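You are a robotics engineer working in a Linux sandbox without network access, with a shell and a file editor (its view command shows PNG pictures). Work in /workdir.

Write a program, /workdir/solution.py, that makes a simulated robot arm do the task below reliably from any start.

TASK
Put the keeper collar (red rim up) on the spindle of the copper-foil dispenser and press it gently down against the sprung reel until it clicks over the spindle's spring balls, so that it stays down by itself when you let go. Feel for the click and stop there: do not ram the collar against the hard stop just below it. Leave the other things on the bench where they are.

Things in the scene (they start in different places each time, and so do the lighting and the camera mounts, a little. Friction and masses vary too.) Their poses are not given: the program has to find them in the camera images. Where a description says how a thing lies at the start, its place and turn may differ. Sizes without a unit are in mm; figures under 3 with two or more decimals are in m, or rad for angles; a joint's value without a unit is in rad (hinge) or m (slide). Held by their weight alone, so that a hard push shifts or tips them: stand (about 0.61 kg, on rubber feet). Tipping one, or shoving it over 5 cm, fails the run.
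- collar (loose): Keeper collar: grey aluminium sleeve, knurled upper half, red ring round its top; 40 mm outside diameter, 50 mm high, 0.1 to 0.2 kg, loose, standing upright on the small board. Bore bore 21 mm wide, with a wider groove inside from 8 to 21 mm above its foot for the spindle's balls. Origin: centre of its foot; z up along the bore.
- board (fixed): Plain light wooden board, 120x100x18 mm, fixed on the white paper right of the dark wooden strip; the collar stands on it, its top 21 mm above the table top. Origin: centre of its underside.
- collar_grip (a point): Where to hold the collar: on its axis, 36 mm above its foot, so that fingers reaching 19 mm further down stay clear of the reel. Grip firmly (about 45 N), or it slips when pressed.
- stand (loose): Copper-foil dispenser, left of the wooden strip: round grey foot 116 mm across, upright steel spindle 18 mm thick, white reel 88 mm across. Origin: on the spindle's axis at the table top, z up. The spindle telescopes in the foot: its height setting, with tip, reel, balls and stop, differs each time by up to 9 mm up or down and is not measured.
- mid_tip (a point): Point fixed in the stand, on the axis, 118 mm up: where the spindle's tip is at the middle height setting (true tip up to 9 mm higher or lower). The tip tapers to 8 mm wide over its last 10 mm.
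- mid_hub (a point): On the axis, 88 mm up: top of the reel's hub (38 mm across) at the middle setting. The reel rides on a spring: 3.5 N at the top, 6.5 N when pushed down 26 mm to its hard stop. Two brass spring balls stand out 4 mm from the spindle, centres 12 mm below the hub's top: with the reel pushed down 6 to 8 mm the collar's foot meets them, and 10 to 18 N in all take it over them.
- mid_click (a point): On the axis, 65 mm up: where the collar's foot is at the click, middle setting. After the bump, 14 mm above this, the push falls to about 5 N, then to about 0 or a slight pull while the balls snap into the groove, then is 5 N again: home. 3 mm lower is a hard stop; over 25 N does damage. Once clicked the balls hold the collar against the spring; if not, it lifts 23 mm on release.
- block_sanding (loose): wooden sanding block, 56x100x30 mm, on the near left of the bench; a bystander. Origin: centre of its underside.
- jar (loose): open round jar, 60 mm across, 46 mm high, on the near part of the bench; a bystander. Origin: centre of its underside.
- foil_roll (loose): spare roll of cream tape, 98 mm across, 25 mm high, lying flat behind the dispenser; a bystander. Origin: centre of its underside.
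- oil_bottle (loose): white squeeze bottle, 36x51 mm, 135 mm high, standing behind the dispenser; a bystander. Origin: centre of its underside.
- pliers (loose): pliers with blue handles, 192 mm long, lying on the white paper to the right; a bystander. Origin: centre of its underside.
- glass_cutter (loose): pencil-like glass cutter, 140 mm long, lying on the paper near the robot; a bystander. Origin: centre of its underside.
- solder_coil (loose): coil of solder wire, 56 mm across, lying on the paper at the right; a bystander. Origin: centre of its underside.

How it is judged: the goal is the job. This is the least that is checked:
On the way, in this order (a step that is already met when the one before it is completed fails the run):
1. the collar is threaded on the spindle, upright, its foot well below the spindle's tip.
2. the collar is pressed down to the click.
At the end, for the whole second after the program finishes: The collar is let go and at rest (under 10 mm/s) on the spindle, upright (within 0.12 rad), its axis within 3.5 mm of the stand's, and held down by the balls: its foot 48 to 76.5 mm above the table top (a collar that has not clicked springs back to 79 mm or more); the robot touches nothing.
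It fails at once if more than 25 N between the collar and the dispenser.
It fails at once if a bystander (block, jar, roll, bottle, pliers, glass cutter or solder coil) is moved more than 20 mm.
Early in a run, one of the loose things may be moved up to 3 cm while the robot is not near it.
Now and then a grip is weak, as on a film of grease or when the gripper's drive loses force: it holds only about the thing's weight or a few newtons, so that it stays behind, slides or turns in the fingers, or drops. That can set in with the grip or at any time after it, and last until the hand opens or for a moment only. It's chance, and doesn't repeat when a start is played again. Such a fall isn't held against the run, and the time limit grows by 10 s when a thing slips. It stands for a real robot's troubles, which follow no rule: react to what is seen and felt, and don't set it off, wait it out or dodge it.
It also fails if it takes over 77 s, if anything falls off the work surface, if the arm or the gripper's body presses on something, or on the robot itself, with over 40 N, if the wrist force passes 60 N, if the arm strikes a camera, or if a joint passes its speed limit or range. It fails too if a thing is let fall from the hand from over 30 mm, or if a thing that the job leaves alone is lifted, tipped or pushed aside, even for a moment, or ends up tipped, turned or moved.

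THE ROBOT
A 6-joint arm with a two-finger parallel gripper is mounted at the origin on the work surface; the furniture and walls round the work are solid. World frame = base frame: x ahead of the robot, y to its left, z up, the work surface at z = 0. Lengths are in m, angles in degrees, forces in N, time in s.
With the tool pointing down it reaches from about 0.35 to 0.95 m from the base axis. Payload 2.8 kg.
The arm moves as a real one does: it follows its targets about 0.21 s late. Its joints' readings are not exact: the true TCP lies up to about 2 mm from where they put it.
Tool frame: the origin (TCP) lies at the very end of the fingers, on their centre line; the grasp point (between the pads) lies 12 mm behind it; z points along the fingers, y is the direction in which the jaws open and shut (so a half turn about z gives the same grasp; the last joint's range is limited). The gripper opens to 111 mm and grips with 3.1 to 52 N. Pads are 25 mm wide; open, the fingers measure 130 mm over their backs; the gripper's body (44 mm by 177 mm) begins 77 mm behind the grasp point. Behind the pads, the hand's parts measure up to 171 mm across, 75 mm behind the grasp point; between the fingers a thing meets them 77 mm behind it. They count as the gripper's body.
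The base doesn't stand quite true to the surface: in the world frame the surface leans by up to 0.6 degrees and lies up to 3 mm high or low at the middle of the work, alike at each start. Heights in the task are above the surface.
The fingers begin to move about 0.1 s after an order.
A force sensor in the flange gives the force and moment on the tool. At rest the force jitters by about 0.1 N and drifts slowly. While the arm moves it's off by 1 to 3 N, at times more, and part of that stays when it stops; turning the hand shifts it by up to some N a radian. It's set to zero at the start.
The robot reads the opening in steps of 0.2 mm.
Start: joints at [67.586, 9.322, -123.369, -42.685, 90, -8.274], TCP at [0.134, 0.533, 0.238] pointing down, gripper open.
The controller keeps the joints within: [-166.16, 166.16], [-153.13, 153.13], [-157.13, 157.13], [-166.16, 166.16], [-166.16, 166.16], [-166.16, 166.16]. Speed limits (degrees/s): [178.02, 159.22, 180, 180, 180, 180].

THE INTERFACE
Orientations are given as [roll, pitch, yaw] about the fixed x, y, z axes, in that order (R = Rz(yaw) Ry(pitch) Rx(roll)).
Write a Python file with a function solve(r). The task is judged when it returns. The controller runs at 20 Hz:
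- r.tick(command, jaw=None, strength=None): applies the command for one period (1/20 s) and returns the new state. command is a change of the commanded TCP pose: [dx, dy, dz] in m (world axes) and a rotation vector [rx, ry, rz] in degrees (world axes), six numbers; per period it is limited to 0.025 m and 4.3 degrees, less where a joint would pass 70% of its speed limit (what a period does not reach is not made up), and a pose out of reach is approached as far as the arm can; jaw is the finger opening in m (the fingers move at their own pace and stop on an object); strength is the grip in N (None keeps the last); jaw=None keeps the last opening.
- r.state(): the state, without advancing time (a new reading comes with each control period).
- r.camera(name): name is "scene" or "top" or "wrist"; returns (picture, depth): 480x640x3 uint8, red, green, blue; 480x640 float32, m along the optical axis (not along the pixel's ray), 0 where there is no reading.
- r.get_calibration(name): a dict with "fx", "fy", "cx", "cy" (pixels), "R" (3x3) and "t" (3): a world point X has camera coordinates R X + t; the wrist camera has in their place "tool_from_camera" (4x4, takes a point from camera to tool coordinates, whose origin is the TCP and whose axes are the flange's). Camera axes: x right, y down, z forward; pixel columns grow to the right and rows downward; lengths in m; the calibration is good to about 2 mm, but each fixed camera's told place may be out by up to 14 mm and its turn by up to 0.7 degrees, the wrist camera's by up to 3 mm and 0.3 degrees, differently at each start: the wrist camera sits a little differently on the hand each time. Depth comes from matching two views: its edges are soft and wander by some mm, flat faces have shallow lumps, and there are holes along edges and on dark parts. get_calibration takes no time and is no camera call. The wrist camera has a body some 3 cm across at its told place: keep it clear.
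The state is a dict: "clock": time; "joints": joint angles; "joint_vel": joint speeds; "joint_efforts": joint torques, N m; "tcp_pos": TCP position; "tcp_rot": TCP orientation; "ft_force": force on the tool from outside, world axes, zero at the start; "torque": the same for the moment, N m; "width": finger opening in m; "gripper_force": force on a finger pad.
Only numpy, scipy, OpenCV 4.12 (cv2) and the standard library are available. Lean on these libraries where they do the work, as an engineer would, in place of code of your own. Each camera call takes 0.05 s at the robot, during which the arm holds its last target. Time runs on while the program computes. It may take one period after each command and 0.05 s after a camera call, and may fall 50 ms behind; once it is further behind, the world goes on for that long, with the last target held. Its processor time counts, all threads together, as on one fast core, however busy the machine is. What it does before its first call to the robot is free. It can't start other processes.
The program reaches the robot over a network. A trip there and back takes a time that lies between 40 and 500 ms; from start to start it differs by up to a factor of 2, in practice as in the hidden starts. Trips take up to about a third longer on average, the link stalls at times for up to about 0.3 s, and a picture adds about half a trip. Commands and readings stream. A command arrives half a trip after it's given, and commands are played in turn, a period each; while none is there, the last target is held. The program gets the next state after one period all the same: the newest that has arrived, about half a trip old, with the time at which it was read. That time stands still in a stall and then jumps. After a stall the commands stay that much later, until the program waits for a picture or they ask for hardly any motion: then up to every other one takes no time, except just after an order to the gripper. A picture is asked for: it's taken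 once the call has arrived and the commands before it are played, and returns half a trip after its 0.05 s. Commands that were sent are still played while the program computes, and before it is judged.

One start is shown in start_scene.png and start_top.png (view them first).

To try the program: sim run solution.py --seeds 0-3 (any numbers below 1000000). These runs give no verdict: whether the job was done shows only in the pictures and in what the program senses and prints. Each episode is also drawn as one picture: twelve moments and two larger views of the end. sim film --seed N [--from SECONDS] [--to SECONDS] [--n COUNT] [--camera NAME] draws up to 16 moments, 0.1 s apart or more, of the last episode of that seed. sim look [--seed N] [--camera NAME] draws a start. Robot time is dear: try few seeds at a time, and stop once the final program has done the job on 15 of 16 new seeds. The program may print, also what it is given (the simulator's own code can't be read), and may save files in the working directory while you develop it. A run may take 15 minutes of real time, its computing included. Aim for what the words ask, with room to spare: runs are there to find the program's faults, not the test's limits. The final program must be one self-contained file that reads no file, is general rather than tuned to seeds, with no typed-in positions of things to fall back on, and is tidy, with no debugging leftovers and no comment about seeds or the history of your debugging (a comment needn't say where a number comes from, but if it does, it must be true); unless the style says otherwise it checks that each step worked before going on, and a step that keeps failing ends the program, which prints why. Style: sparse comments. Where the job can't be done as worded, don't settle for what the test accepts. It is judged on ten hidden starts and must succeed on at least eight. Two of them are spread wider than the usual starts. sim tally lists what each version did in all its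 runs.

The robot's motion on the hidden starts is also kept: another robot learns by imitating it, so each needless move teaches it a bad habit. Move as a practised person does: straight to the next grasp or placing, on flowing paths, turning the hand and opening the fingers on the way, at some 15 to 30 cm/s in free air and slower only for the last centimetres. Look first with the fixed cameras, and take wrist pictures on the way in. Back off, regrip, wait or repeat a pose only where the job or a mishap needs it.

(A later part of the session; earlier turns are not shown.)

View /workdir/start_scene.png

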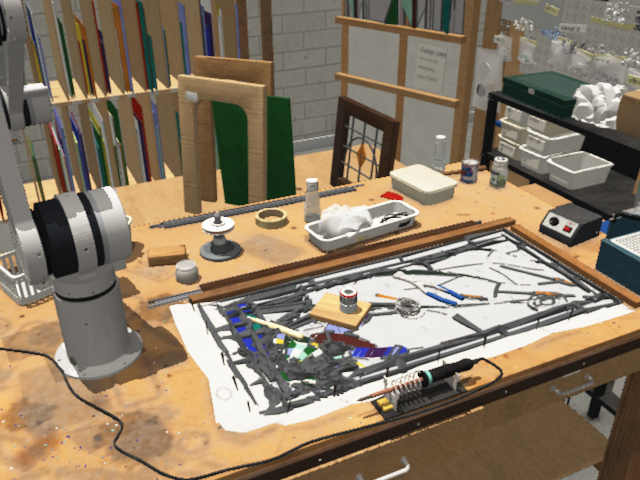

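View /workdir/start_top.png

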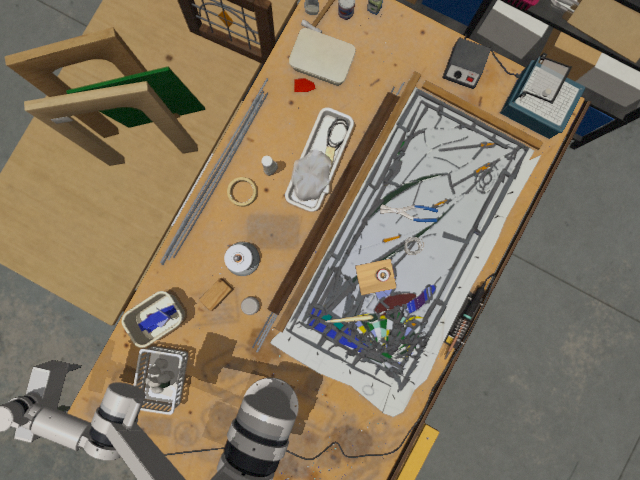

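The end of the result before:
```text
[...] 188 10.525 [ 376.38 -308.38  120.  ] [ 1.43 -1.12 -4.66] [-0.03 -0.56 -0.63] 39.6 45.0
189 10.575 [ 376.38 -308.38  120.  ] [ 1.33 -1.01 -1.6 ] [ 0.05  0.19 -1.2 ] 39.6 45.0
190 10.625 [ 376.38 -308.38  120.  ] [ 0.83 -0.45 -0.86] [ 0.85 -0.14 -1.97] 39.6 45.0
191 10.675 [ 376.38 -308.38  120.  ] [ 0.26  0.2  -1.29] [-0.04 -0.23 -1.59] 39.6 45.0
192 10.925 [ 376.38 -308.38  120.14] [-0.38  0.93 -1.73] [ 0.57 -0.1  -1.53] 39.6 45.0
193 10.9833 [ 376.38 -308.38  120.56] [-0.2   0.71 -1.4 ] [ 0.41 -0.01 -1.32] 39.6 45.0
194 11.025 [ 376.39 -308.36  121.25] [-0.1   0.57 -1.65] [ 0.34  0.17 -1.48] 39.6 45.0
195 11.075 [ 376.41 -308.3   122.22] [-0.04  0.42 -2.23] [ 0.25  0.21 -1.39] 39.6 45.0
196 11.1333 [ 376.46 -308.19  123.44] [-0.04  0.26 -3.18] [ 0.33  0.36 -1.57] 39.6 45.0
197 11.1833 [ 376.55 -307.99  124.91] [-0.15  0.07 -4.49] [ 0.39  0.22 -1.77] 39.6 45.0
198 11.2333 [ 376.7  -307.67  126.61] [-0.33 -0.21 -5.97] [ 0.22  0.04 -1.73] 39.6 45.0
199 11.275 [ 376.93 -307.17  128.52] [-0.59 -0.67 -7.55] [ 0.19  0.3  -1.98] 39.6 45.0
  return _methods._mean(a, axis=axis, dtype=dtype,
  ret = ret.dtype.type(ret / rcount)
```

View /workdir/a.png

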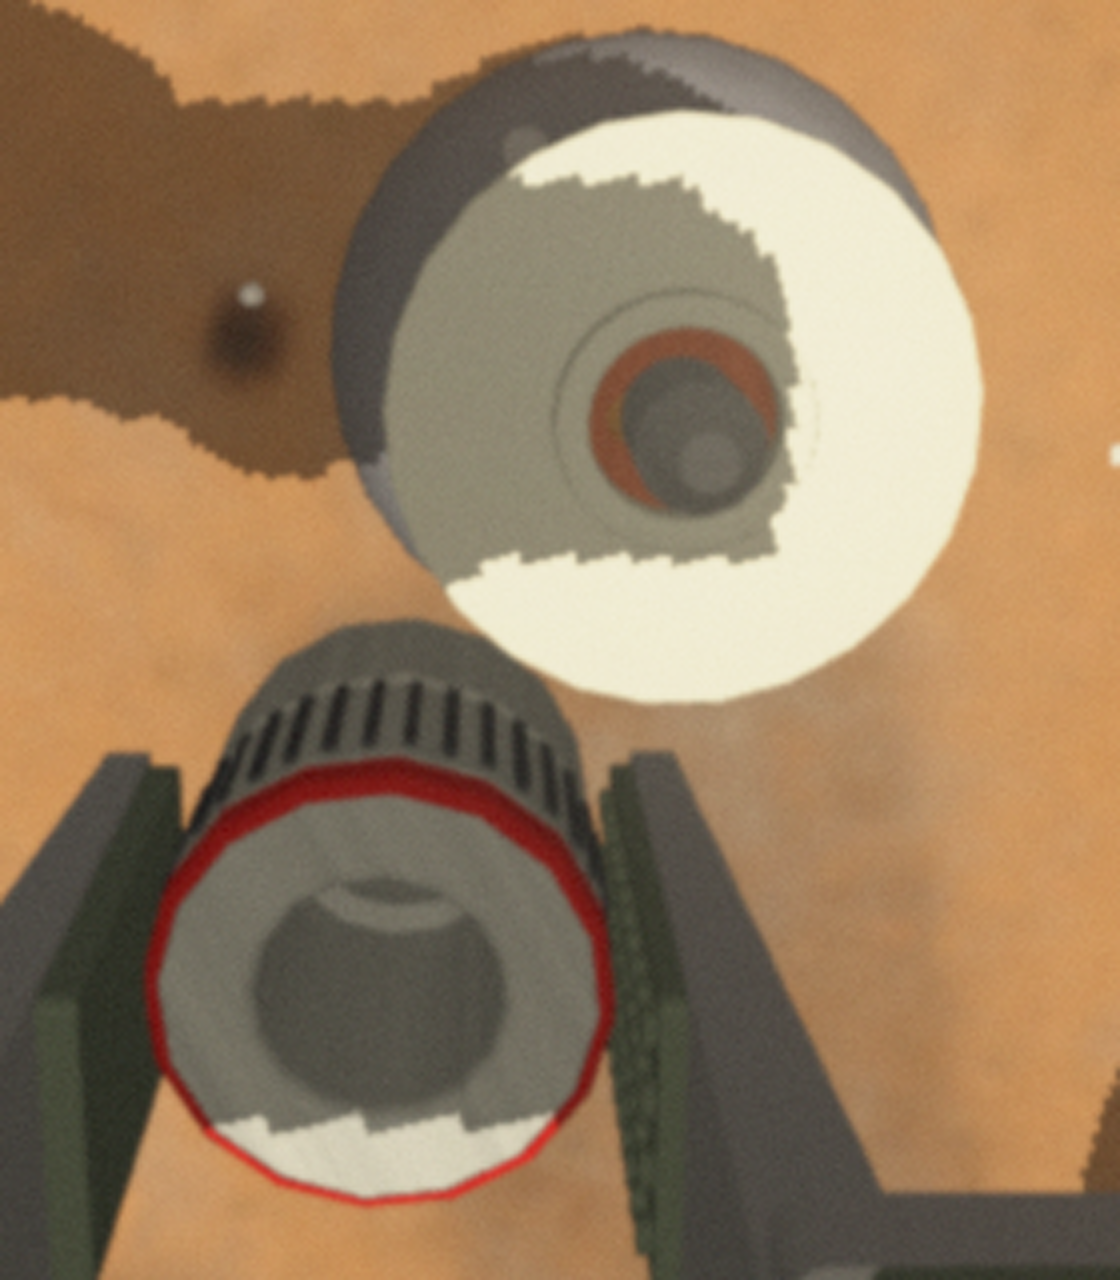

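```bash
cd /workdir; cat > base.py <<'E'
"""Put the keeper collar on the dispenser's spindle and press it down to the click."""
import cv2
import numpy as np
from scipy import ndimage
from scipy.interpolate import BPoly
from scipy.optimize import least_squares
from scipy.spatial import cKDTree
from scipy.spatial.transform import Rotation

cv2.setNumThreads(1)
norm = np.linalg.norm

DT = 0.05
UP = np.array([0.0, 0.0, 1.0])

COLLAR_R, BORE_R, COLLAR_H = 0.020, 0.0105, 0.050
RING_R, RING_H = 0.0195, 0.049      # the red ring: radius, height above the foot
GRIP_H, PAD_DEPTH = 0.036, 0.012
GRIP_FORCE, JAW_OPEN = 48.0, 0.066
REEL_R = 0.044
HUB_OVER_REEL, TIP_OVER_HUB = 0.003, 0.030
CLICK_DEPTH = 0.023                 # collar's foot below the unloaded hub

# Height profiles about an upright axis: (inner radius, outer radius, height).
STAND_SHAPE = [(0.0, 0.012, 0.1), (0.018, 0.040, 0.086), (0.062, 0.075, 0.0)]
REEL_SHAPE = [(0.022, 0.043, 0.086), (0.046, 0.056, 0.01)]
COLLAR_SHAPE = [(0.010, 0.016, 0.068), (0.028, 0.038, 0.021)]


class Failure(Exception):
    pass


def unit(v):
    return v / norm(v)


def turn_between(a, b):
    return Rotation.align_vectors([b], [a])[0]


def hand_down(yaw):
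    return Rotation.from_euler("xyz", [np.pi, 0.0, yaw])


def circle(centre, axis, radius, n):
    u = unit(np.cross(axis, [0.6, 0.7, 0.4]))
    angle = np.linspace(0, 2 * np.pi, n, endpoint=False)[:, None]
    return centre + radius * (np.cos(angle) * u + np.sin(angle) * np.cross(axis, u))


def thin(rows, n):
    return rows[::max(1, len(rows) // n)]


# ---------------------------------------------------------------- seeing

class View:
    """A colour and depth picture, placed in the world."""

    def __init__(self, picture, depth, cal):
        self.picture, self.depth = picture, depth
        self.R, self.t = np.asarray(cal["R"]), np.asarray(cal["t"])
        self.f, self.c = np.array([cal["fx"], cal["fy"]]), np.array([cal["cx"], cal["cy"]])
        self.eye = -self.t @ self.R
        v, u = np.indices(depth.shape, dtype=np.float32)
        local = np.dstack([(u - cal["cx"]) / cal["fx"] * depth,
                           (v - cal["cy"]) / cal["fy"] * depth, depth])
        self.xyz = cv2.transform(local, np.c_[self.R.T, self.eye])
        self.valid = depth > 0
        red, green, blue = cv2.split(picture.astype(np.int16))
        self.red = (red > 45) & (red > 2 * green) & (red > 2 * blue) & (green - blue < red // 7)

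    def project(self, points):
        local = points @ self.R.T + self.t
        return local[..., :2] / local[..., 2:] * self.f + self.c

    def sample(self, image, points):
        uv = self.project(points).astype(np.float32)
        values = cv2.remap(image, uv.reshape(1, -1, 2), None, cv2.INTER_LINEAR)
        return values.reshape(uv.shape[:-1] + image.shape[2:])

    def near(self, xy, radius):
        return self.valid & (np.hypot(self.xyz[..., 0] - float(xy[0]),
                                      self.xyz[..., 1] - float(xy[1])) < radius)


def match_shape(points, shape, cell, count=1):
    """The places (misfit, xy) where the points best follow a height profile."""
    origin = points[:, :2].min(0) - 0.05
    ij = np.round((points[:, :2] - origin) / cell).astype(int)
    height = np.full(ij.max(0) + int(0.05 / cell), -1, np.float32)
    np.maximum.at(height, tuple(ij.T), np.maximum(points[:, 2], 0).astype(np.float32))
    height = np.where(height < 0, cv2.dilate(height, None), height)
    k = int(shape[-1][1] / cell)
    radius = np.hypot(*np.mgrid[-k:k + 1, -k:k + 1]) * cell
    misfit = 0
    for inner, outer, level in shape:
        band = ((radius >= inner) & (radius <= outer)).astype(np.float32)
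        error = np.where(height < 0, 0.03, np.minimum(abs(height - level), 0.05))
        misfit += cv2.filter2D(error.astype(np.float32), -1, band / band.sum()) / len(shape)
    places = []
    for _ in range(count):
        least, _, (j, i), _ = cv2.minMaxLoc(misfit)
        places.append((least, origin + cell * np.array([i, j])))
        cv2.circle(misfit, (j, i), k, 1.0, -1)
    return places


def bench_heights(view):
    """Heights above the bench as this camera sees it, and which pixels are within reach."""
    reach = view.near((0, 0), 0.95) & ~view.near((0, 0), 0.22) & (view.xyz[..., 2] > -0.05)
    low = thin(view.xyz[reach & (view.xyz[..., 2] < 0.04)], 4000)
    basis, keep = np.c_[low[:, :2], np.ones(len(low))], slice(None)
    for tolerance in (0.015, 0.008, 0.005, 0.004, 0.004):
        plane = np.linalg.lstsq(basis[keep], low[keep, 2], rcond=None)[0]
        error = low[:, 2] - basis @ plane
        keep = (error < tolerance) & (error > -2 * tolerance)
    return view.xyz[..., 2] - view.xyz[..., :2] @ plane[:2] - plane[2], reach


def survey(top, scene):
    """Rough places (xy) of the collar and the stand, from the fixed cameras."""
    height, reach = bench_heights(top)
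    points = np.c_[top.xyz[reach][:, :2], height[reach]]
    (misfit, stand), = match_shape(points, STAND_SHAPE, 0.003)
    if misfit > 0.014:
        raise Failure("the dispenser is not in sight")
    reds = scene.xyz[scene.red & scene.valid]

    def doubt(place):
        has_ring = np.sum(norm(reds - np.r_[place[1], COLLAR_SHAPE[0][2]], axis=1) < 0.05) >= 4
        return place[0] + (0 if has_ring else 0.005)

    collar = min(match_shape(points, COLLAR_SHAPE, 0.003, 5), key=doubt)
    if doubt(collar) > 0.017:
        raise Failure("the collar is not in sight")
    return collar[1], stand


def fit_collar(view, points, foot, axis, ring_pixels=None):
    """Fit the sleeve to depth points and its ring to red pixels: foot, axis, share explained."""
    sideways = circle(0, axis, 1 / COLLAR_H, 4)[:2]
    middle = foot + axis * COLLAR_H / 2

    def pose(x):
        a = unit(axis + x[3:] @ sideways)
        return middle + x[:3] - a * COLLAR_H / 2, a

    def residuals(x):
        p, a = pose(x)
        along = (points - p) @ a
        radial = norm(points - p - along[:, None] * a, axis=1)
        wall = abs(radial - (COLLAR_R + BORE_R) / 2) - (COLLAR_R - BORE_R) / 2
        end = abs(along - COLLAR_H / 2) - COLLAR_H / 2
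        gap = np.hypot(wall.clip(0), end.clip(0)) + np.maximum(wall, end).clip(None, 0)
        if ring_pixels is None:
            return gap
        ring = view.project(circle(p + a * RING_H, a, RING_R, 120))
        i = cKDTree(ring).query(ring_pixels)[1]
        tangent, off = ring[(i + 1) % len(ring)] - ring[i - 1], ring_pixels - ring[i]
        pixels = (tangent[:, 0] * off[:, 1] - tangent[:, 1] * off[:, 0]) / norm(tangent, axis=1)
        return np.r_[gap, pixels * norm(middle - view.eye) / view.f[0]]

    fit = least_squares(residuals, np.zeros(5), loss="cauchy", f_scale=0.001, x_scale=0.005,
                        ftol=1e-4, max_nfev=25)
    return *pose(fit.x), np.mean(abs(fit.fun[:len(points)]) < 0.002)


def locate_collar(view, mask, guesses):
    """The collar's (foot, axis) among the masked pixels, or None."""
    if mask.sum() < 500:
        return None
    points = thin(view.xyz[mask], 500).astype(float)
    best = None, None, 0.0
    for guess in guesses:
        best = max(best, fit_collar(view, points, *guess), key=lambda fit: fit[2])
        if best[2] > 0.85:
            break
    foot, axis, share = best
    if share < 0.55:
        return None
    reds = np.argwhere(view.red)[:, ::-1].astype(float)
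    margin = 0.003 * view.f[0] / norm(foot - view.eye)
    ends = []
    for p, a in ((foot, axis), (foot + axis * COLLAR_H, -axis)):
        ring = cKDTree(view.project(circle(p + a * RING_H, a, RING_R, 120)))
        ends.append((p, a, reds[ring.query(reds, distance_upper_bound=margin)[0] < margin]))
    foot, axis, reds = max(ends, key=lambda end: len(end[2]))
    if len(reds) < 40:
        return None
    return fit_collar(view, points, foot, axis, thin(reds, 400))[:2]


def locate_hub(view, guess):
    """The centre of the hub's top, from the reel's height and rim, or None."""
    points = view.xyz[view.near(guess, 0.14) & (view.xyz[..., 2] < 0.135)]
    if len(points) < 1000:
        return None
    (misfit, xy), = match_shape(points, REEL_SHAPE, 0.0015)
    face = points[(abs(norm(points[:, :2] - xy, axis=1) - 0.031) < 0.007) & (points[:, 2] > 0.04)]
    if misfit > 0.027 or len(face) < 500:
        return None
    centre = np.r_[xy, np.median(face[:, 2])]
    spokes = circle(0, UP, 1, 120)
    picture = cv2.GaussianBlur(view.picture.astype(np.float32), (0, 0), 0.8)
    for span in (0.005, 0.002):
        radii = REEL_R + np.arange(-span, span, 0.0002)
        probes = centre + spokes[:, None] * radii[:, None]
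        contrast = norm(np.gradient(np.log(view.sample(picture, probes) + 10), axis=1), axis=2)
        unhidden = view.sample(view.xyz[..., 2] * view.valid, probes).max(1) < centre[2] + 0.01
        rim = probes[np.arange(len(spokes)), contrast.argmax(1), :2][unhidden]
        if len(rim) < 40:
            return None
        fit = least_squares(lambda x: norm(rim - x[:2], axis=1) - x[2], [*centre[:2], REEL_R],
                            loss="cauchy", f_scale=span / 8)
        centre[:2] = fit.x[:2]
    if np.sum(abs(fit.fun) < 0.0007) < 35 or abs(fit.x[2] - REEL_R) > 0.002:
        return None
    print("DBG hub", round(misfit, 4), xy, fit.x, len(rim), np.sum(abs(fit.fun) < 0.0007))
    return centre + HUB_OVER_REEL * UP


# ---------------------------------------------------------------- moving

class Arm:
    """Streams targets to the robot and keeps its latest readings."""

    def __init__(self, robot):
        self.robot = robot
        self.clock, self.stale = None, 0
        self.read(robot.state())
        self.goal, self.goal_rot = self.pos, self.rot

    def read(self, state):
        self.stale = self.stale + 1 if state["clock"] == self.clock else 0
        self.state, self.clock, self.width = state, state["clock"], state["width"]
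        self.pos, self.force = np.array(state["tcp_pos"]), np.array(state["ft_force"])
        self.rot = Rotation.from_euler("xyz", state["tcp_rot"], degrees=True)

    def step(self, goal=None, rot=None, jaw=None):
        goal = self.goal if goal is None else goal
        rot = self.goal_rot if rot is None else rot
        command = np.r_[goal - self.goal, (rot * self.goal_rot.inv()).as_rotvec(degrees=True)]
        self.goal, self.goal_rot = goal, rot
        self.read(self.robot.tick(command, jaw=jaw, strength=None if jaw is None else GRIP_FORCE))

    def move(self, *controls, rot=None, speed=0.28, brake=0.4, jaw=None, abort=None):
        """Follow a Bezier curve, turning on the way. False if abort() cut it short."""
        curve = BPoly(np.array([self.goal, *controls])[:, None], [0, 1])(np.linspace(0, 1, 200))
        arc = np.r_[0, np.cumsum(norm(np.diff(curve, axis=0), axis=1))]
        start_rot = self.goal_rot
        turn = np.zeros(3) if rot is None else (rot * start_rot.inv()).as_rotvec()
        length = max(arc[-1], norm(turn) * speed / 1.0, 1e-6)
        done, pace, aborted = 0.0, 0.0, False
        while done < length and not (aborted and pace == 0):
            aborted = aborted or bool(abort and abort())
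            pace = max(pace - 1.2 * DT, 0) if aborted else min(pace + 0.7 * DT, speed)
            pace = min(pace, np.sqrt(2 * brake * (length - done)))
            done = min(done + pace * DT, length)
            part = done / length
            goal = np.array([np.interp(part * arc[-1], arc, c) for c in curve.T])
            self.step(goal, Rotation.from_rotvec(turn * part**2 * (3 - 2 * part)) * start_rot, jaw)
            jaw = None
        return not aborted

    def settle(self, drift):
        """Wait until the arm has caught up and moves less than drift in a period."""
        for _ in range(30):
            before = self.pos
            self.step()
            if not self.stale and norm(self.pos - before) < drift and norm(self.pos - self.goal) < 0.005:
                return

    def look(self, name):
        picture, depth = self.robot.camera(name)
        self.read(self.robot.state())
        cal = self.robot.get_calibration(name)
        if name == "wrist":
            mount = np.asarray(cal["tool_from_camera"])
            R = (self.rot.as_matrix() @ mount[:3, :3]).T
            cal = dict(cal, R=R, t=-R @ (self.pos + self.rot.apply(mount[:3, 3].copy())))
        return View(picture, depth, cal)
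E
cp base.py ex.py; cat >> ex.py <<'E'

def solve(r):
    np.set_printoptions(precision=4,suppress=True)
    arm=Arm(r)
    C,S=survey(arm.look('top'),arm.look('scene'))
    rot=hand_down(np.radians(70))
    arm.move([.6,.15,.26],[*C,.2],[*C,.125],rot=rot,jaw=JAW_OPEN);arm.settle(.002)
    v=arm.look('wrist');m=v.near(C,.08)&(v.xyz[...,2]>.035)&(v.xyz[...,2]<.09)
    P=v.xyz[m];foot,ax=locate_collar(v,m,[(np.median(P,0)-UP*.05,UP)]);print(foot,ax)
    g=foot+UP*.024
    arm.move(g+UP*.06,g+UP*.05,g,speed=.15,brake=.25);arm.settle(.002)
    arm.step(jaw=0.0)
    for i in range(12):arm.step()
    e=np.r_[S,.18]-rot.apply([.05,0,0])
    arm.move(g+UP*.08,g+UP*.15,e);arm.settle(.0005)
    for k in range(2):
        v=arm.look('wrist');loc=(v.xyz-arm.pos)@arm.rot.as_matrix()
        m=v.valid&(abs(loc[...,1])<.015)&(abs(loc[...,0])<.04)&(abs(loc[...,2])<.04)
        foot,ax=locate_collar(v,m,[(arm.pos-UP*.024,UP)]);hub=locate_hub(v,S);print(foot-arm.pos,ax,hub)
    off=foot-arm.pos; z0=hub-off
    arm.move(z0+UP*.06,z0+UP*.04,speed=.12);arm.settle(.0005)
    f0=arm.force.copy();d=-.04;corr=np.zeros(3)
    while d<.04:
        d+=(.015 if d<-.003 else .005)*DT
        corr[:2]+=.06*(z0-arm.pos)[:2]*(d<0)
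        arm.step(z0-UP*d+corr)
        f=arm.force-f0;dm=z0[2]-arm.pos[2]
        print('%.2f cmd %.1f meas %.1f'%(arm.clock,d*1e3,dm*1e3),((arm.pos-z0)[:2]*1e3).round(1),f.round(1))
        if f[2]>20 or (dm>.023 and f[2]>8) or dm>.0265:break
    for i in range(10):
        arm.step();print('meas %.1f'%((z0[2]-arm.pos[2])*1e3),(arm.force-f0).round(1))
    def rep():
        v=arm.look('wrist');m=v.near(hub,.0215)&(v.xyz[...,2]>hub[2]-.01)&(v.xyz[...,2]<hub[2]+.06)
        foot,ax=locate_collar(v,m,[(hub-UP*.023,UP)]);print(foot-hub,foot-arm.pos,ax)
    rep()
    arm.step(jaw=JAW_OPEN)
    for i in range(10):arm.step()
    arm.move(arm.goal+UP*.07);arm.settle(.0005);rep()
E
cat rec.py >> ex.py; sim run ex.py --seeds 2
```

```text
seed 2: ran (23.73 s, 0.2 s of it while the program computed)
  peaks (forces smoothed over 0.04 s; joint_speed as a share of its limit): {'wrist_N': 29.66, 'joint_speed': 0.22}
  printed:
    [ 0.4025 -0.4501  0.0237] [-0.0081  0.0133  0.9999]
    DBG hub 0.0154 [0.6611 0.0928] [0.6578 0.0913 0.0438] 120 120
    [ 0.0005  0.0007 -0.0254] [-0.002   0.0062  1.    ] [0.6578 0.0913 0.0848]
    DBG hub 0.0153 [0.6611 0.0926] [0.6578 0.0912 0.0438] 120 120
    [ 0.0004  0.0007 -0.0255] [0.0004 0.0067 1.    ] [0.6578 0.0912 0.0849]
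    11.62 cmd -39.2 meas -40.2 [-0.5  0.1] [0.3 0.6 0.2]
    11.68 cmd -38.5 meas -40.6 [-0.1  0.1] [-0.2 -0.1  0.4]
    11.72 cmd -37.8 meas -40.7 [0.1 0.1] [0.3 0.1 0.7]
    11.77 cmd -37.0 meas -40.8 [0.2 0.2] [0.1 0.4 0.6]
    11.82 cmd -36.2 meas -41.0 [0.4 0.2] [ 0.4 -0.1  0.7]
    11.87 cmd -35.5 meas -41.2 [0.7 0.3] [0.5 0.2 0.6]
    11.91 cmd -34.7 meas -40.9 [0.9 0.3] [0.4 0.4 0.7]
    11.97 cmd -34.0 meas -40.1 [1.  0.4] [0.3 0.5 1.1]
    12.03 cmd -33.2 meas -39.1 [1.2 0.4] [0.4 0.2 0.5]
    12.07 cmd -32.5 meas -38.3 [1.3 0.4] [0.5 0.2 0.4]
    12.12 cmd -31.7 meas -37.6 [1.5 0.4] [0.5 0.3 0.1]
    12.18 cmd -31.0 meas -36.9 [1.7 0.4] [0.4 0.6 0.3]
    12.22 cmd -30.2 meas -36.4 [1.9 0.4] [ 0.7 -0.   0.4]
    12.28 cmd -29.5 meas -35.9 [2.2 0.4] [ 0.3 -0.1  0.7]
    12.32 cmd -28.7 meas -35.5 [2.5 0.4] [0.3 0.2 0.6]
    12.37 cmd -28.0 meas -35.1 [2.7 0.4] [0.5 0.7 1.1]
    12.43 cmd -27.2 meas -33.9 [2.1 0.3] [0.4 0.7 0.8]
    12.47 cmd -26.5 meas -32.8 [1.5 0.2] [ 0.2 -0.3  0.6]
    12.52 cmd -25.7 meas -31.6 [0.9 0.2] [ 0.7 -0.3  0.3]
    12.57 cmd -25.0 meas -30.6 [0.4 0.2] [0.6 0.2 0.2]
    12.62 cmd -24.2 meas -29.6 [0.  0.2] [ 0.1 -0.1  0.9]
    12.68 cmd -23.5 meas -28.7 [-0.2  0.2] [0.1 0.1 1. ]
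    12.72 cmd -22.7 meas -28.0 [-0.4  0.2] [0.4 0.1 1.2]
    12.76 cmd -22.0 meas -27.3 [-0.6  0.2] [0.3 0.  1.2]
    12.82 cmd -21.2 meas -26.4 [-0.8  0.2] [0.1 0.5 1. ]
    12.87 cmd -20.5 meas -25.6 [-0.9  0.2] [-0.1  0.8  1.4]
    12.92 cmd -19.7 meas -24.8 [-0.9  0.2] [-0.3  0.3  0.9]
    12.97 cmd -19.0 meas -24.0 [-1.   0.2] [0.3 0.1 1. ]
    13.02 cmd -18.2 meas -23.2 [-1.   0.2] [0.2 0.2 0.8]
    13.07 cmd -17.5 meas -22.3 [-1.   0.2] [0.5 0.1 1. ]
    13.12 cmd -16.7 meas -21.7 [-1.   0.2] [0.3 0.4 0.7]
    13.16 cmd -16.0 meas -21.0 [-1.   0.2] [0.2 0.2 0.8]
    13.22 cmd -15.2 meas -20.0 [-0.9  0.2] [0.  0.3 0.7]
    13.27 cmd -14.5 meas -19.4 [-0.9  0.2] [0.1 0.9 0.8]
    13.32 cmd -13.7 meas -18.6 [-0.8  0.2] [0.4 0.7 0.9]
    13.37 cmd -13.0 meas -17.9 [-0.8  0.2] [0.2 0.3 0.7]
    13.43 cmd -12.2 meas -17.0 [-0.7  0.2] [ 0.  -0.   0.9]
    13.47 cmd -11.5 meas -16.3 [-0.7  0.2] [0.3 0.2 0.7]
    13.52 cmd -10.7 meas -15.6 [-0.6  0.2] [-0.1  0.3  0.9]
    13.57 cmd -10.0 meas -14.8 [-0.6  0.2] [-0.1  0.2  0.5]
    13.62 cmd -9.2 meas -14.0 [-0.5  0.2] [0.2 0.1 0.9]
    13.67 cmd -8.5 meas -13.4 [-0.5  0.2] [0.5 0.3 0.8]
    13.72 cmd -7.7 meas -12.5 [-0.4  0.2] [0.2 0.3 0.3]
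    13.77 cmd -7.0 meas -11.9 [-0.4  0.2] [0.5 0.6 0.1]
    13.82 cmd -6.2 meas -11.0 [-0.4  0.2] [ 0.5 -0.2  0.4]
    13.87 cmd -5.5 meas -10.4 [-0.3  0.2] [0.6 0.2 0.3]
    13.91 cmd -4.7 meas -9.8 [-0.3  0.2] [0.4 0.4 0.7]
    13.97 cmd -4.0 meas -8.8 [-0.3  0.2] [0.4 0.5 0.5]
    14.03 cmd -3.2 meas -8.0 [-0.2  0.2] [0.1 0.3 0.4]
    14.07 cmd -2.5 meas -7.3 [-0.2  0.2] [0.5 0.3 0.7]
    14.12 cmd -2.2 meas -6.5 [-0.2  0.2] [0.4 0.4 0.3]
    14.18 cmd -2.0 meas -5.8 [-0.2  0.2] [0.7 0.5 0.9]
    14.22 cmd -1.7 meas -5.0 [-0.2  0.2] [0.3 0.4 0.6]
    14.26 cmd -1.5 meas -4.5 [-0.2  0.2] [0.5 0.6 0.7]
    14.32 cmd -1.2 meas -3.7 [-0.2  0.2] [0.6 1.1 0.7]
    14.37 cmd -1.0 meas -3.2 [-0.2  0.2] [0.5 0.6 0.5]
    14.42 cmd -0.7 meas -2.8 [-0.2  0.2] [0.6 0.6 0.6]
    14.47 cmd -0.5 meas -2.5 [-0.1  0.2] [0.4 0.4 0.7]
    14.53 cmd -0.2 meas -2.3 [-0.1  0.2] [0.1 0.7 0.5]
    14.57 cmd 0.0 meas -2.1 [-0.1  0.2] [0.4 0.7 0.8]
    14.62 cmd 0.3 meas -1.9 [-0.   0.2] [0.3 0.9 1. ]
    14.68 cmd 0.5 meas -1.6 [-0.   0.2] [0.3 0.8 1.1]
    14.72 cmd 0.8 meas -1.6 [0.2 0.2] [-0.5  0.4  4.4]
    14.78 cmd 1.0 meas -1.5 [0.3 0.2] [-0.7  0.5  4.5]
    14.82 cmd 1.3 meas -1.3 [0.3 0.2] [-0.8  0.4  4.1]
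    14.88 cmd 1.5 meas -1.0 [0.3 0.2] [-0.7  0.5  4.2]
    14.93 cmd 1.8 meas -0.8 [0.3 0.2] [-1.1  0.5  4.2]
    14.97 cmd 2.0 meas -0.5 [0.3 0.2] [-1.   0.4  4.5]
    15.02 cmd 2.3 meas -0.2 [0.3 0.2] [-1.   0.4  4.3]
    15.07 cmd 2.5 meas 0.1 [0.4 0.2] [-1.   0.7  4.7]
    15.12 cmd 2.8 meas 0.3 [0.4 0.2] [-1.3  0.7  4.6]
    15.18 cmd 3.0 meas 0.6 [0.4 0.2] [-1.   0.9  4.4]
    15.22 cmd 3.3 meas 0.9 [0.3 0.2] [1.2 0.5 4.5]
    15.28 cmd 3.5 meas 1.2 [0.2 0.2] [0.9 0.5 4.5]
    15.32 cmd 3.8 meas 1.5 [0.1 0.2] [1.1 0.9 5. ]
    15.37 cmd 4.0 meas 1.7 [0.1 0.2] [1.2 0.9 4.9]
    15.42 cmd 4.3 meas 2.0 [0.1 0.2] [1.5 0.6 4.8]
    15.47 cmd 4.5 meas 2.3 [0.1 0.2] [1.  0.5 5.3]
    15.52 cmd 4.8 meas 2.6 [0.1 0.2] [1.2 0.5 5.3]
    15.57 cmd 5.0 meas 2.8 [0.1 0.2] [1.2 1.1 5.3]
    15.62 cmd 5.3 meas 3.2 [0.  0.2] [1.  0.7 5.4]
    15.68 cmd 5.5 meas 3.5 [0.  0.1] [1.  2.  5.2]
    15.72 cmd 5.8 meas 3.7 [-0.  -0.1] [0.7 1.5 5.2]
    15.77 cmd 6.0 meas 4.0 [-0.  -0.2] [0.4 2.1 5.4]
    15.82 cmd 6.3 meas 4.3 [-0.  -0.3] [0.2 2.  5.2]
    15.87 cmd 6.5 meas 4.6 [-0.  -0.3] [-0.1  2.3  5.2]
    15.91 cmd 6.8 meas 4.8 [-0.  -0.3] [0.1 2.2 5.2]
    15.97 cmd 7.0 meas 5.0 [-0.  -0.3] [0.1 1.6 5.2]
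    16.02 cmd 7.3 meas 5.3 [-0.  -0.3] [-0.3  1.7  5.6]
    16.07 cmd 7.5 meas 5.6 [-0.  -0.3] [-0.4  2.   5.5]
    16.12 cmd 7.8 meas 5.8 [-0.  -0.3] [-0.5  1.9  5.5]
    16.17 cmd 8.0 meas 6.0 [ 0.  -0.3] [-0.8  1.7  5.9]
    16.23 cmd 8.3 meas 6.3 [ 0.  -0.3] [-1.2  1.4  7. ]
    16.27 cmd 8.5 meas 6.4 [ 0.1 -0.3] [-1.7  0.9  7.6]
    16.32 cmd 8.8 meas 6.6 [ 0.1 -0.3] [-1.9  1.2  8.9]
    16.38 cmd 9.0 meas 6.7 [ 0.2 -0.3] [-2.7  0.9  9.6]
    16.43 cmd 9.3 meas 6.8 [ 0.3 -0.3] [-3.3  1.  11.3]
    16.47 cmd 9.5 meas 6.9 [ 0.4 -0.3] [-4.2  0.6 12.2]
    16.52 cmd 9.8 meas 7.0 [ 0.5 -0.3] [-4.2  0.5 12.9]
    16.57 cmd 10.0 meas 7.2 [ 0.6 -0.3] [-4.2  0.5 13.4]
    16.62 cmd 10.3 meas 7.3 [ 0.6 -0.3] [-4.7  0.6 13.4]
    16.68 cmd 10.5 meas 7.5 [ 0.7 -0.3] [-4.9  0.4 14.6]
    16.73 cmd 10.8 meas 7.6 [ 0.8 -0.3] [-4.8  0.4 14.5]
    16.77 cmd 11.0 meas 7.8 [ 0.9 -0.3] [-4.5  0.5 14.8]
    16.79 cmd 11.3 meas 7.8 [ 0.9 -0.3] [-4.4  0.5 14.6]
    16.79 cmd 11.5 meas 7.8 [ 0.9 -0.3] [-4.4  0.5 14.6]
    16.79 cmd 11.8 meas 7.8 [ 0.9 -0.3] [-4.4  0.5 14.6]
    16.97 cmd 12.0 meas 8.6 [ 1.  -0.3] [-3.7  0.8 13.9]
    17.02 cmd 12.3 meas 8.9 [ 1.  -0.3] [-3.1  0.9 12.4]
    17.07 cmd 12.5 meas 9.1 [ 1.  -0.3] [-2.7  0.9 12.3]
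    17.12 cmd 12.8 meas 9.2 [ 1.  -0.3] [-2.9  1.  11.5]
    17.17 cmd 13.0 meas 9.3 [ 1.  -0.3] [-3.4  0.9 11.8]
    17.19 cmd 13.3 meas 9.4 [ 1.  -0.3] [-3.1  0.8 11.3]
    17.26 cmd 13.5 meas 9.7 [ 1.  -0.3] [-2.9  1.2 11.2]
    17.32 cmd 13.8 meas 10.1 [ 1.  -0.3] [-2.5  1.5  9.8]
    17.38 cmd 14.0 meas 10.4 [ 0.9 -0.3] [-2.5  1.8  9.4]
    17.43 cmd 14.3 meas 10.7 [ 0.9 -0.3] [-2.2  1.7  8.4]
    17.47 cmd 14.5 meas 11.1 [ 0.7 -0.3] [-1.6  1.7  7.2]
    17.52 cmd 14.8 meas 11.6 [ 0.4 -0.3] [-0.7  2.   7.4]
    17.57 cmd 15.0 meas 12.0 [ 0.3 -0.3] [-0.4  2.3  7.1]
    17.62 cmd 15.3 meas 12.3 [ 0.3 -0.3] [-0.4  1.9  7. ]
    17.68 cmd 15.5 meas 12.5 [ 0.3 -0.3] [-0.6  2.1  7.1]
    17.73 cmd 15.8 meas 12.8 [ 0.3 -0.3] [-0.8  2.   7.2]
    17.77 cmd 16.0 meas 13.1 [ 0.3 -0.3] [-0.6  2.   7. ]
    17.82 cmd 16.3 meas 13.4 [ 0.3 -0.3] [-0.3  2.5  6.9]
    17.88 cmd 16.5 meas 13.6 [ 0.3 -0.3] [-0.4  2.2  7. ]
    17.92 cmd 16.8 meas 13.8 [ 0.3 -0.3] [-0.6  1.8  7.4]
    17.98 cmd 17.0 meas 14.1 [ 0.3 -0.3] [-0.7  2.   7.6]
    18.02 cmd 17.3 meas 14.3 [ 0.3 -0.3] [-0.7  1.8  7.8]
    18.07 cmd 17.5 meas 14.6 [ 0.3 -0.3] [-0.3  2.   7.4]
    18.12 cmd 17.8 meas 14.8 [ 0.3 -0.3] [-0.3  2.2  7.8]
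    18.17 cmd 18.0 meas 15.1 [ 0.3 -0.3] [-0.2  2.1  7.6]
    18.22 cmd 18.3 meas 15.3 [ 0.3 -0.3] [-0.3  2.4  7.8]
    18.27 cmd 18.5 meas 15.6 [ 0.3 -0.3] [-0.7  2.4  8.1]
    18.32 cmd 18.8 meas 15.9 [ 0.3 -0.3] [-0.4  2.4  8.3]
    18.37 cmd 19.0 meas 16.1 [ 0.3 -0.3] [-0.5  2.3  8.4]
    18.42 cmd 19.3 meas 16.3 [ 0.3 -0.3] [-0.8  2.   7.8]
    18.48 cmd 19.5 meas 16.6 [ 0.3 -0.3] [-0.6  2.5  7.7]
    18.51 cmd 19.8 meas 16.8 [ 0.3 -0.3] [-0.3  2.5  7. ]
    18.57 cmd 20.0 meas 17.1 [ 0.3 -0.3] [-0.3  2.5  7. ]
    18.62 cmd 20.3 meas 17.4 [ 0.3 -0.3] [-0.1  2.   7.3]
    18.67 cmd 20.5 meas 17.6 [ 0.2 -0.3] [0.2 2.2 6.7]
    18.72 cmd 20.8 meas 18.0 [ 0.2 -0.3] [0.4 2.2 6. ]
    18.77 cmd 21.0 meas 18.4 [ 0.1 -0.3] [0.7 2.6 5.4]
    18.82 cmd 21.3 meas 18.7 [ 0.  -0.3] [0.9 2.2 5.4]
    18.88 cmd 21.5 meas 19.0 [-0.  -0.3] [0.8 2.1 4.4]
    18.93 cmd 21.8 meas 19.4 [-0.1 -0.3] [1.  2.  3.7]
    18.97 cmd 22.0 meas 19.6 [-0.1 -0.3] [1.3 2.3 3.3]
    18.97 cmd 22.3 meas 19.6 [-0.1 -0.3] [1.3 2.3 3.3]
    18.97 cmd 22.5 meas 19.6 [-0.1 -0.3] [1.3 2.3 3.3]
    18.97 cmd 22.8 meas 19.6 [-0.1 -0.3] [1.3 2.3 3.3]
    19.18 cmd 23.0 meas 20.9 [-0.3 -0.3] [1.4 1.9 0.8]
    19.22 cmd 23.3 meas 21.1 [-0.3 -0.4] [1.5 2.2 0.2]
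    19.27 cmd 23.5 meas 21.4 [-0.4 -0.4] [ 1.8  1.9 -0.2]
    19.32 cmd 23.8 meas 21.6 [-0.4 -0.4] [ 2.2  2.1 -0.3]
    19.37 cmd 24.0 meas 21.8 [-0.3 -0.4] [0.9 2.  0.7]
    19.42 cmd 24.3 meas 22.0 [-0.3 -0.4] [-0.7  2.2  2.1]
    19.48 cmd 24.5 meas 22.1 [-0.2 -0.4] [-1.7  2.2  3.7]
    19.52 cmd 24.8 meas 22.2 [-0.1 -0.5] [-1.7  2.1  4.1]
    19.57 cmd 25.0 meas 22.3 [ 0.  -0.5] [-2.2  2.   4.4]
    19.62 cmd 25.3 meas 22.4 [ 0.1 -0.6] [-2.6  1.4  5.1]
    19.67 cmd 25.5 meas 22.6 [ 0.2 -0.6] [-2.2  1.2  5.8]
    19.73 cmd 25.8 meas 22.8 [ 0.2 -0.6] [-2.1  0.7  6.3]
    19.77 cmd 26.0 meas 23.0 [ 0.3 -0.6] [-1.6  0.9  6.7]
    19.82 cmd 26.3 meas 23.2 [ 0.3 -0.6] [-1.6  0.8  6.9]
    19.88 cmd 26.5 meas 23.5 [ 0.3 -0.6] [-1.7  1.   7. ]
    19.93 cmd 26.8 meas 23.8 [ 0.3 -0.6] [-1.7  0.9  6.7]
    19.97 cmd 27.0 meas 24.0 [ 0.3 -0.6] [-1.4  0.9  6.6]
    20.02 cmd 27.3 meas 24.3 [ 0.4 -0.6] [-2.5  0.7 10.3]
    meas 24.3 [-2.7  0.5 11.5]
    meas 24.3 [-3.2  0.5 13. ]
    meas 24.3 [-4.1  0.4 14.6]
    meas 24.3 [-5.4  1.1 17.1]
    meas 24.4 [-7.7  0.8 20.2]
    meas 24.4 [-10.2   0.8  23.6]
    meas 24.4 [-12.1   0.9  25.4]
    meas 24.4 [-13.3   1.2  27. ]
    meas 24.4 [-13.7   1.   27.1]
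    meas 24.4 [-14.1   0.9  27.3]
    [ 0.0016 -0.0004 -0.0243] [ 0.0006  0.0008 -0.0254] [-0.0093  0.0033  1.    ]
    [ 0.0009 -0.0004 -0.0217] [ 0.0021  0.0009 -0.0883] [-0.0147 -0.0026  0.9999]
    tag 16357
seed 2 drawn, picture: /workdir/pics/film_9_2.png
1 run
```

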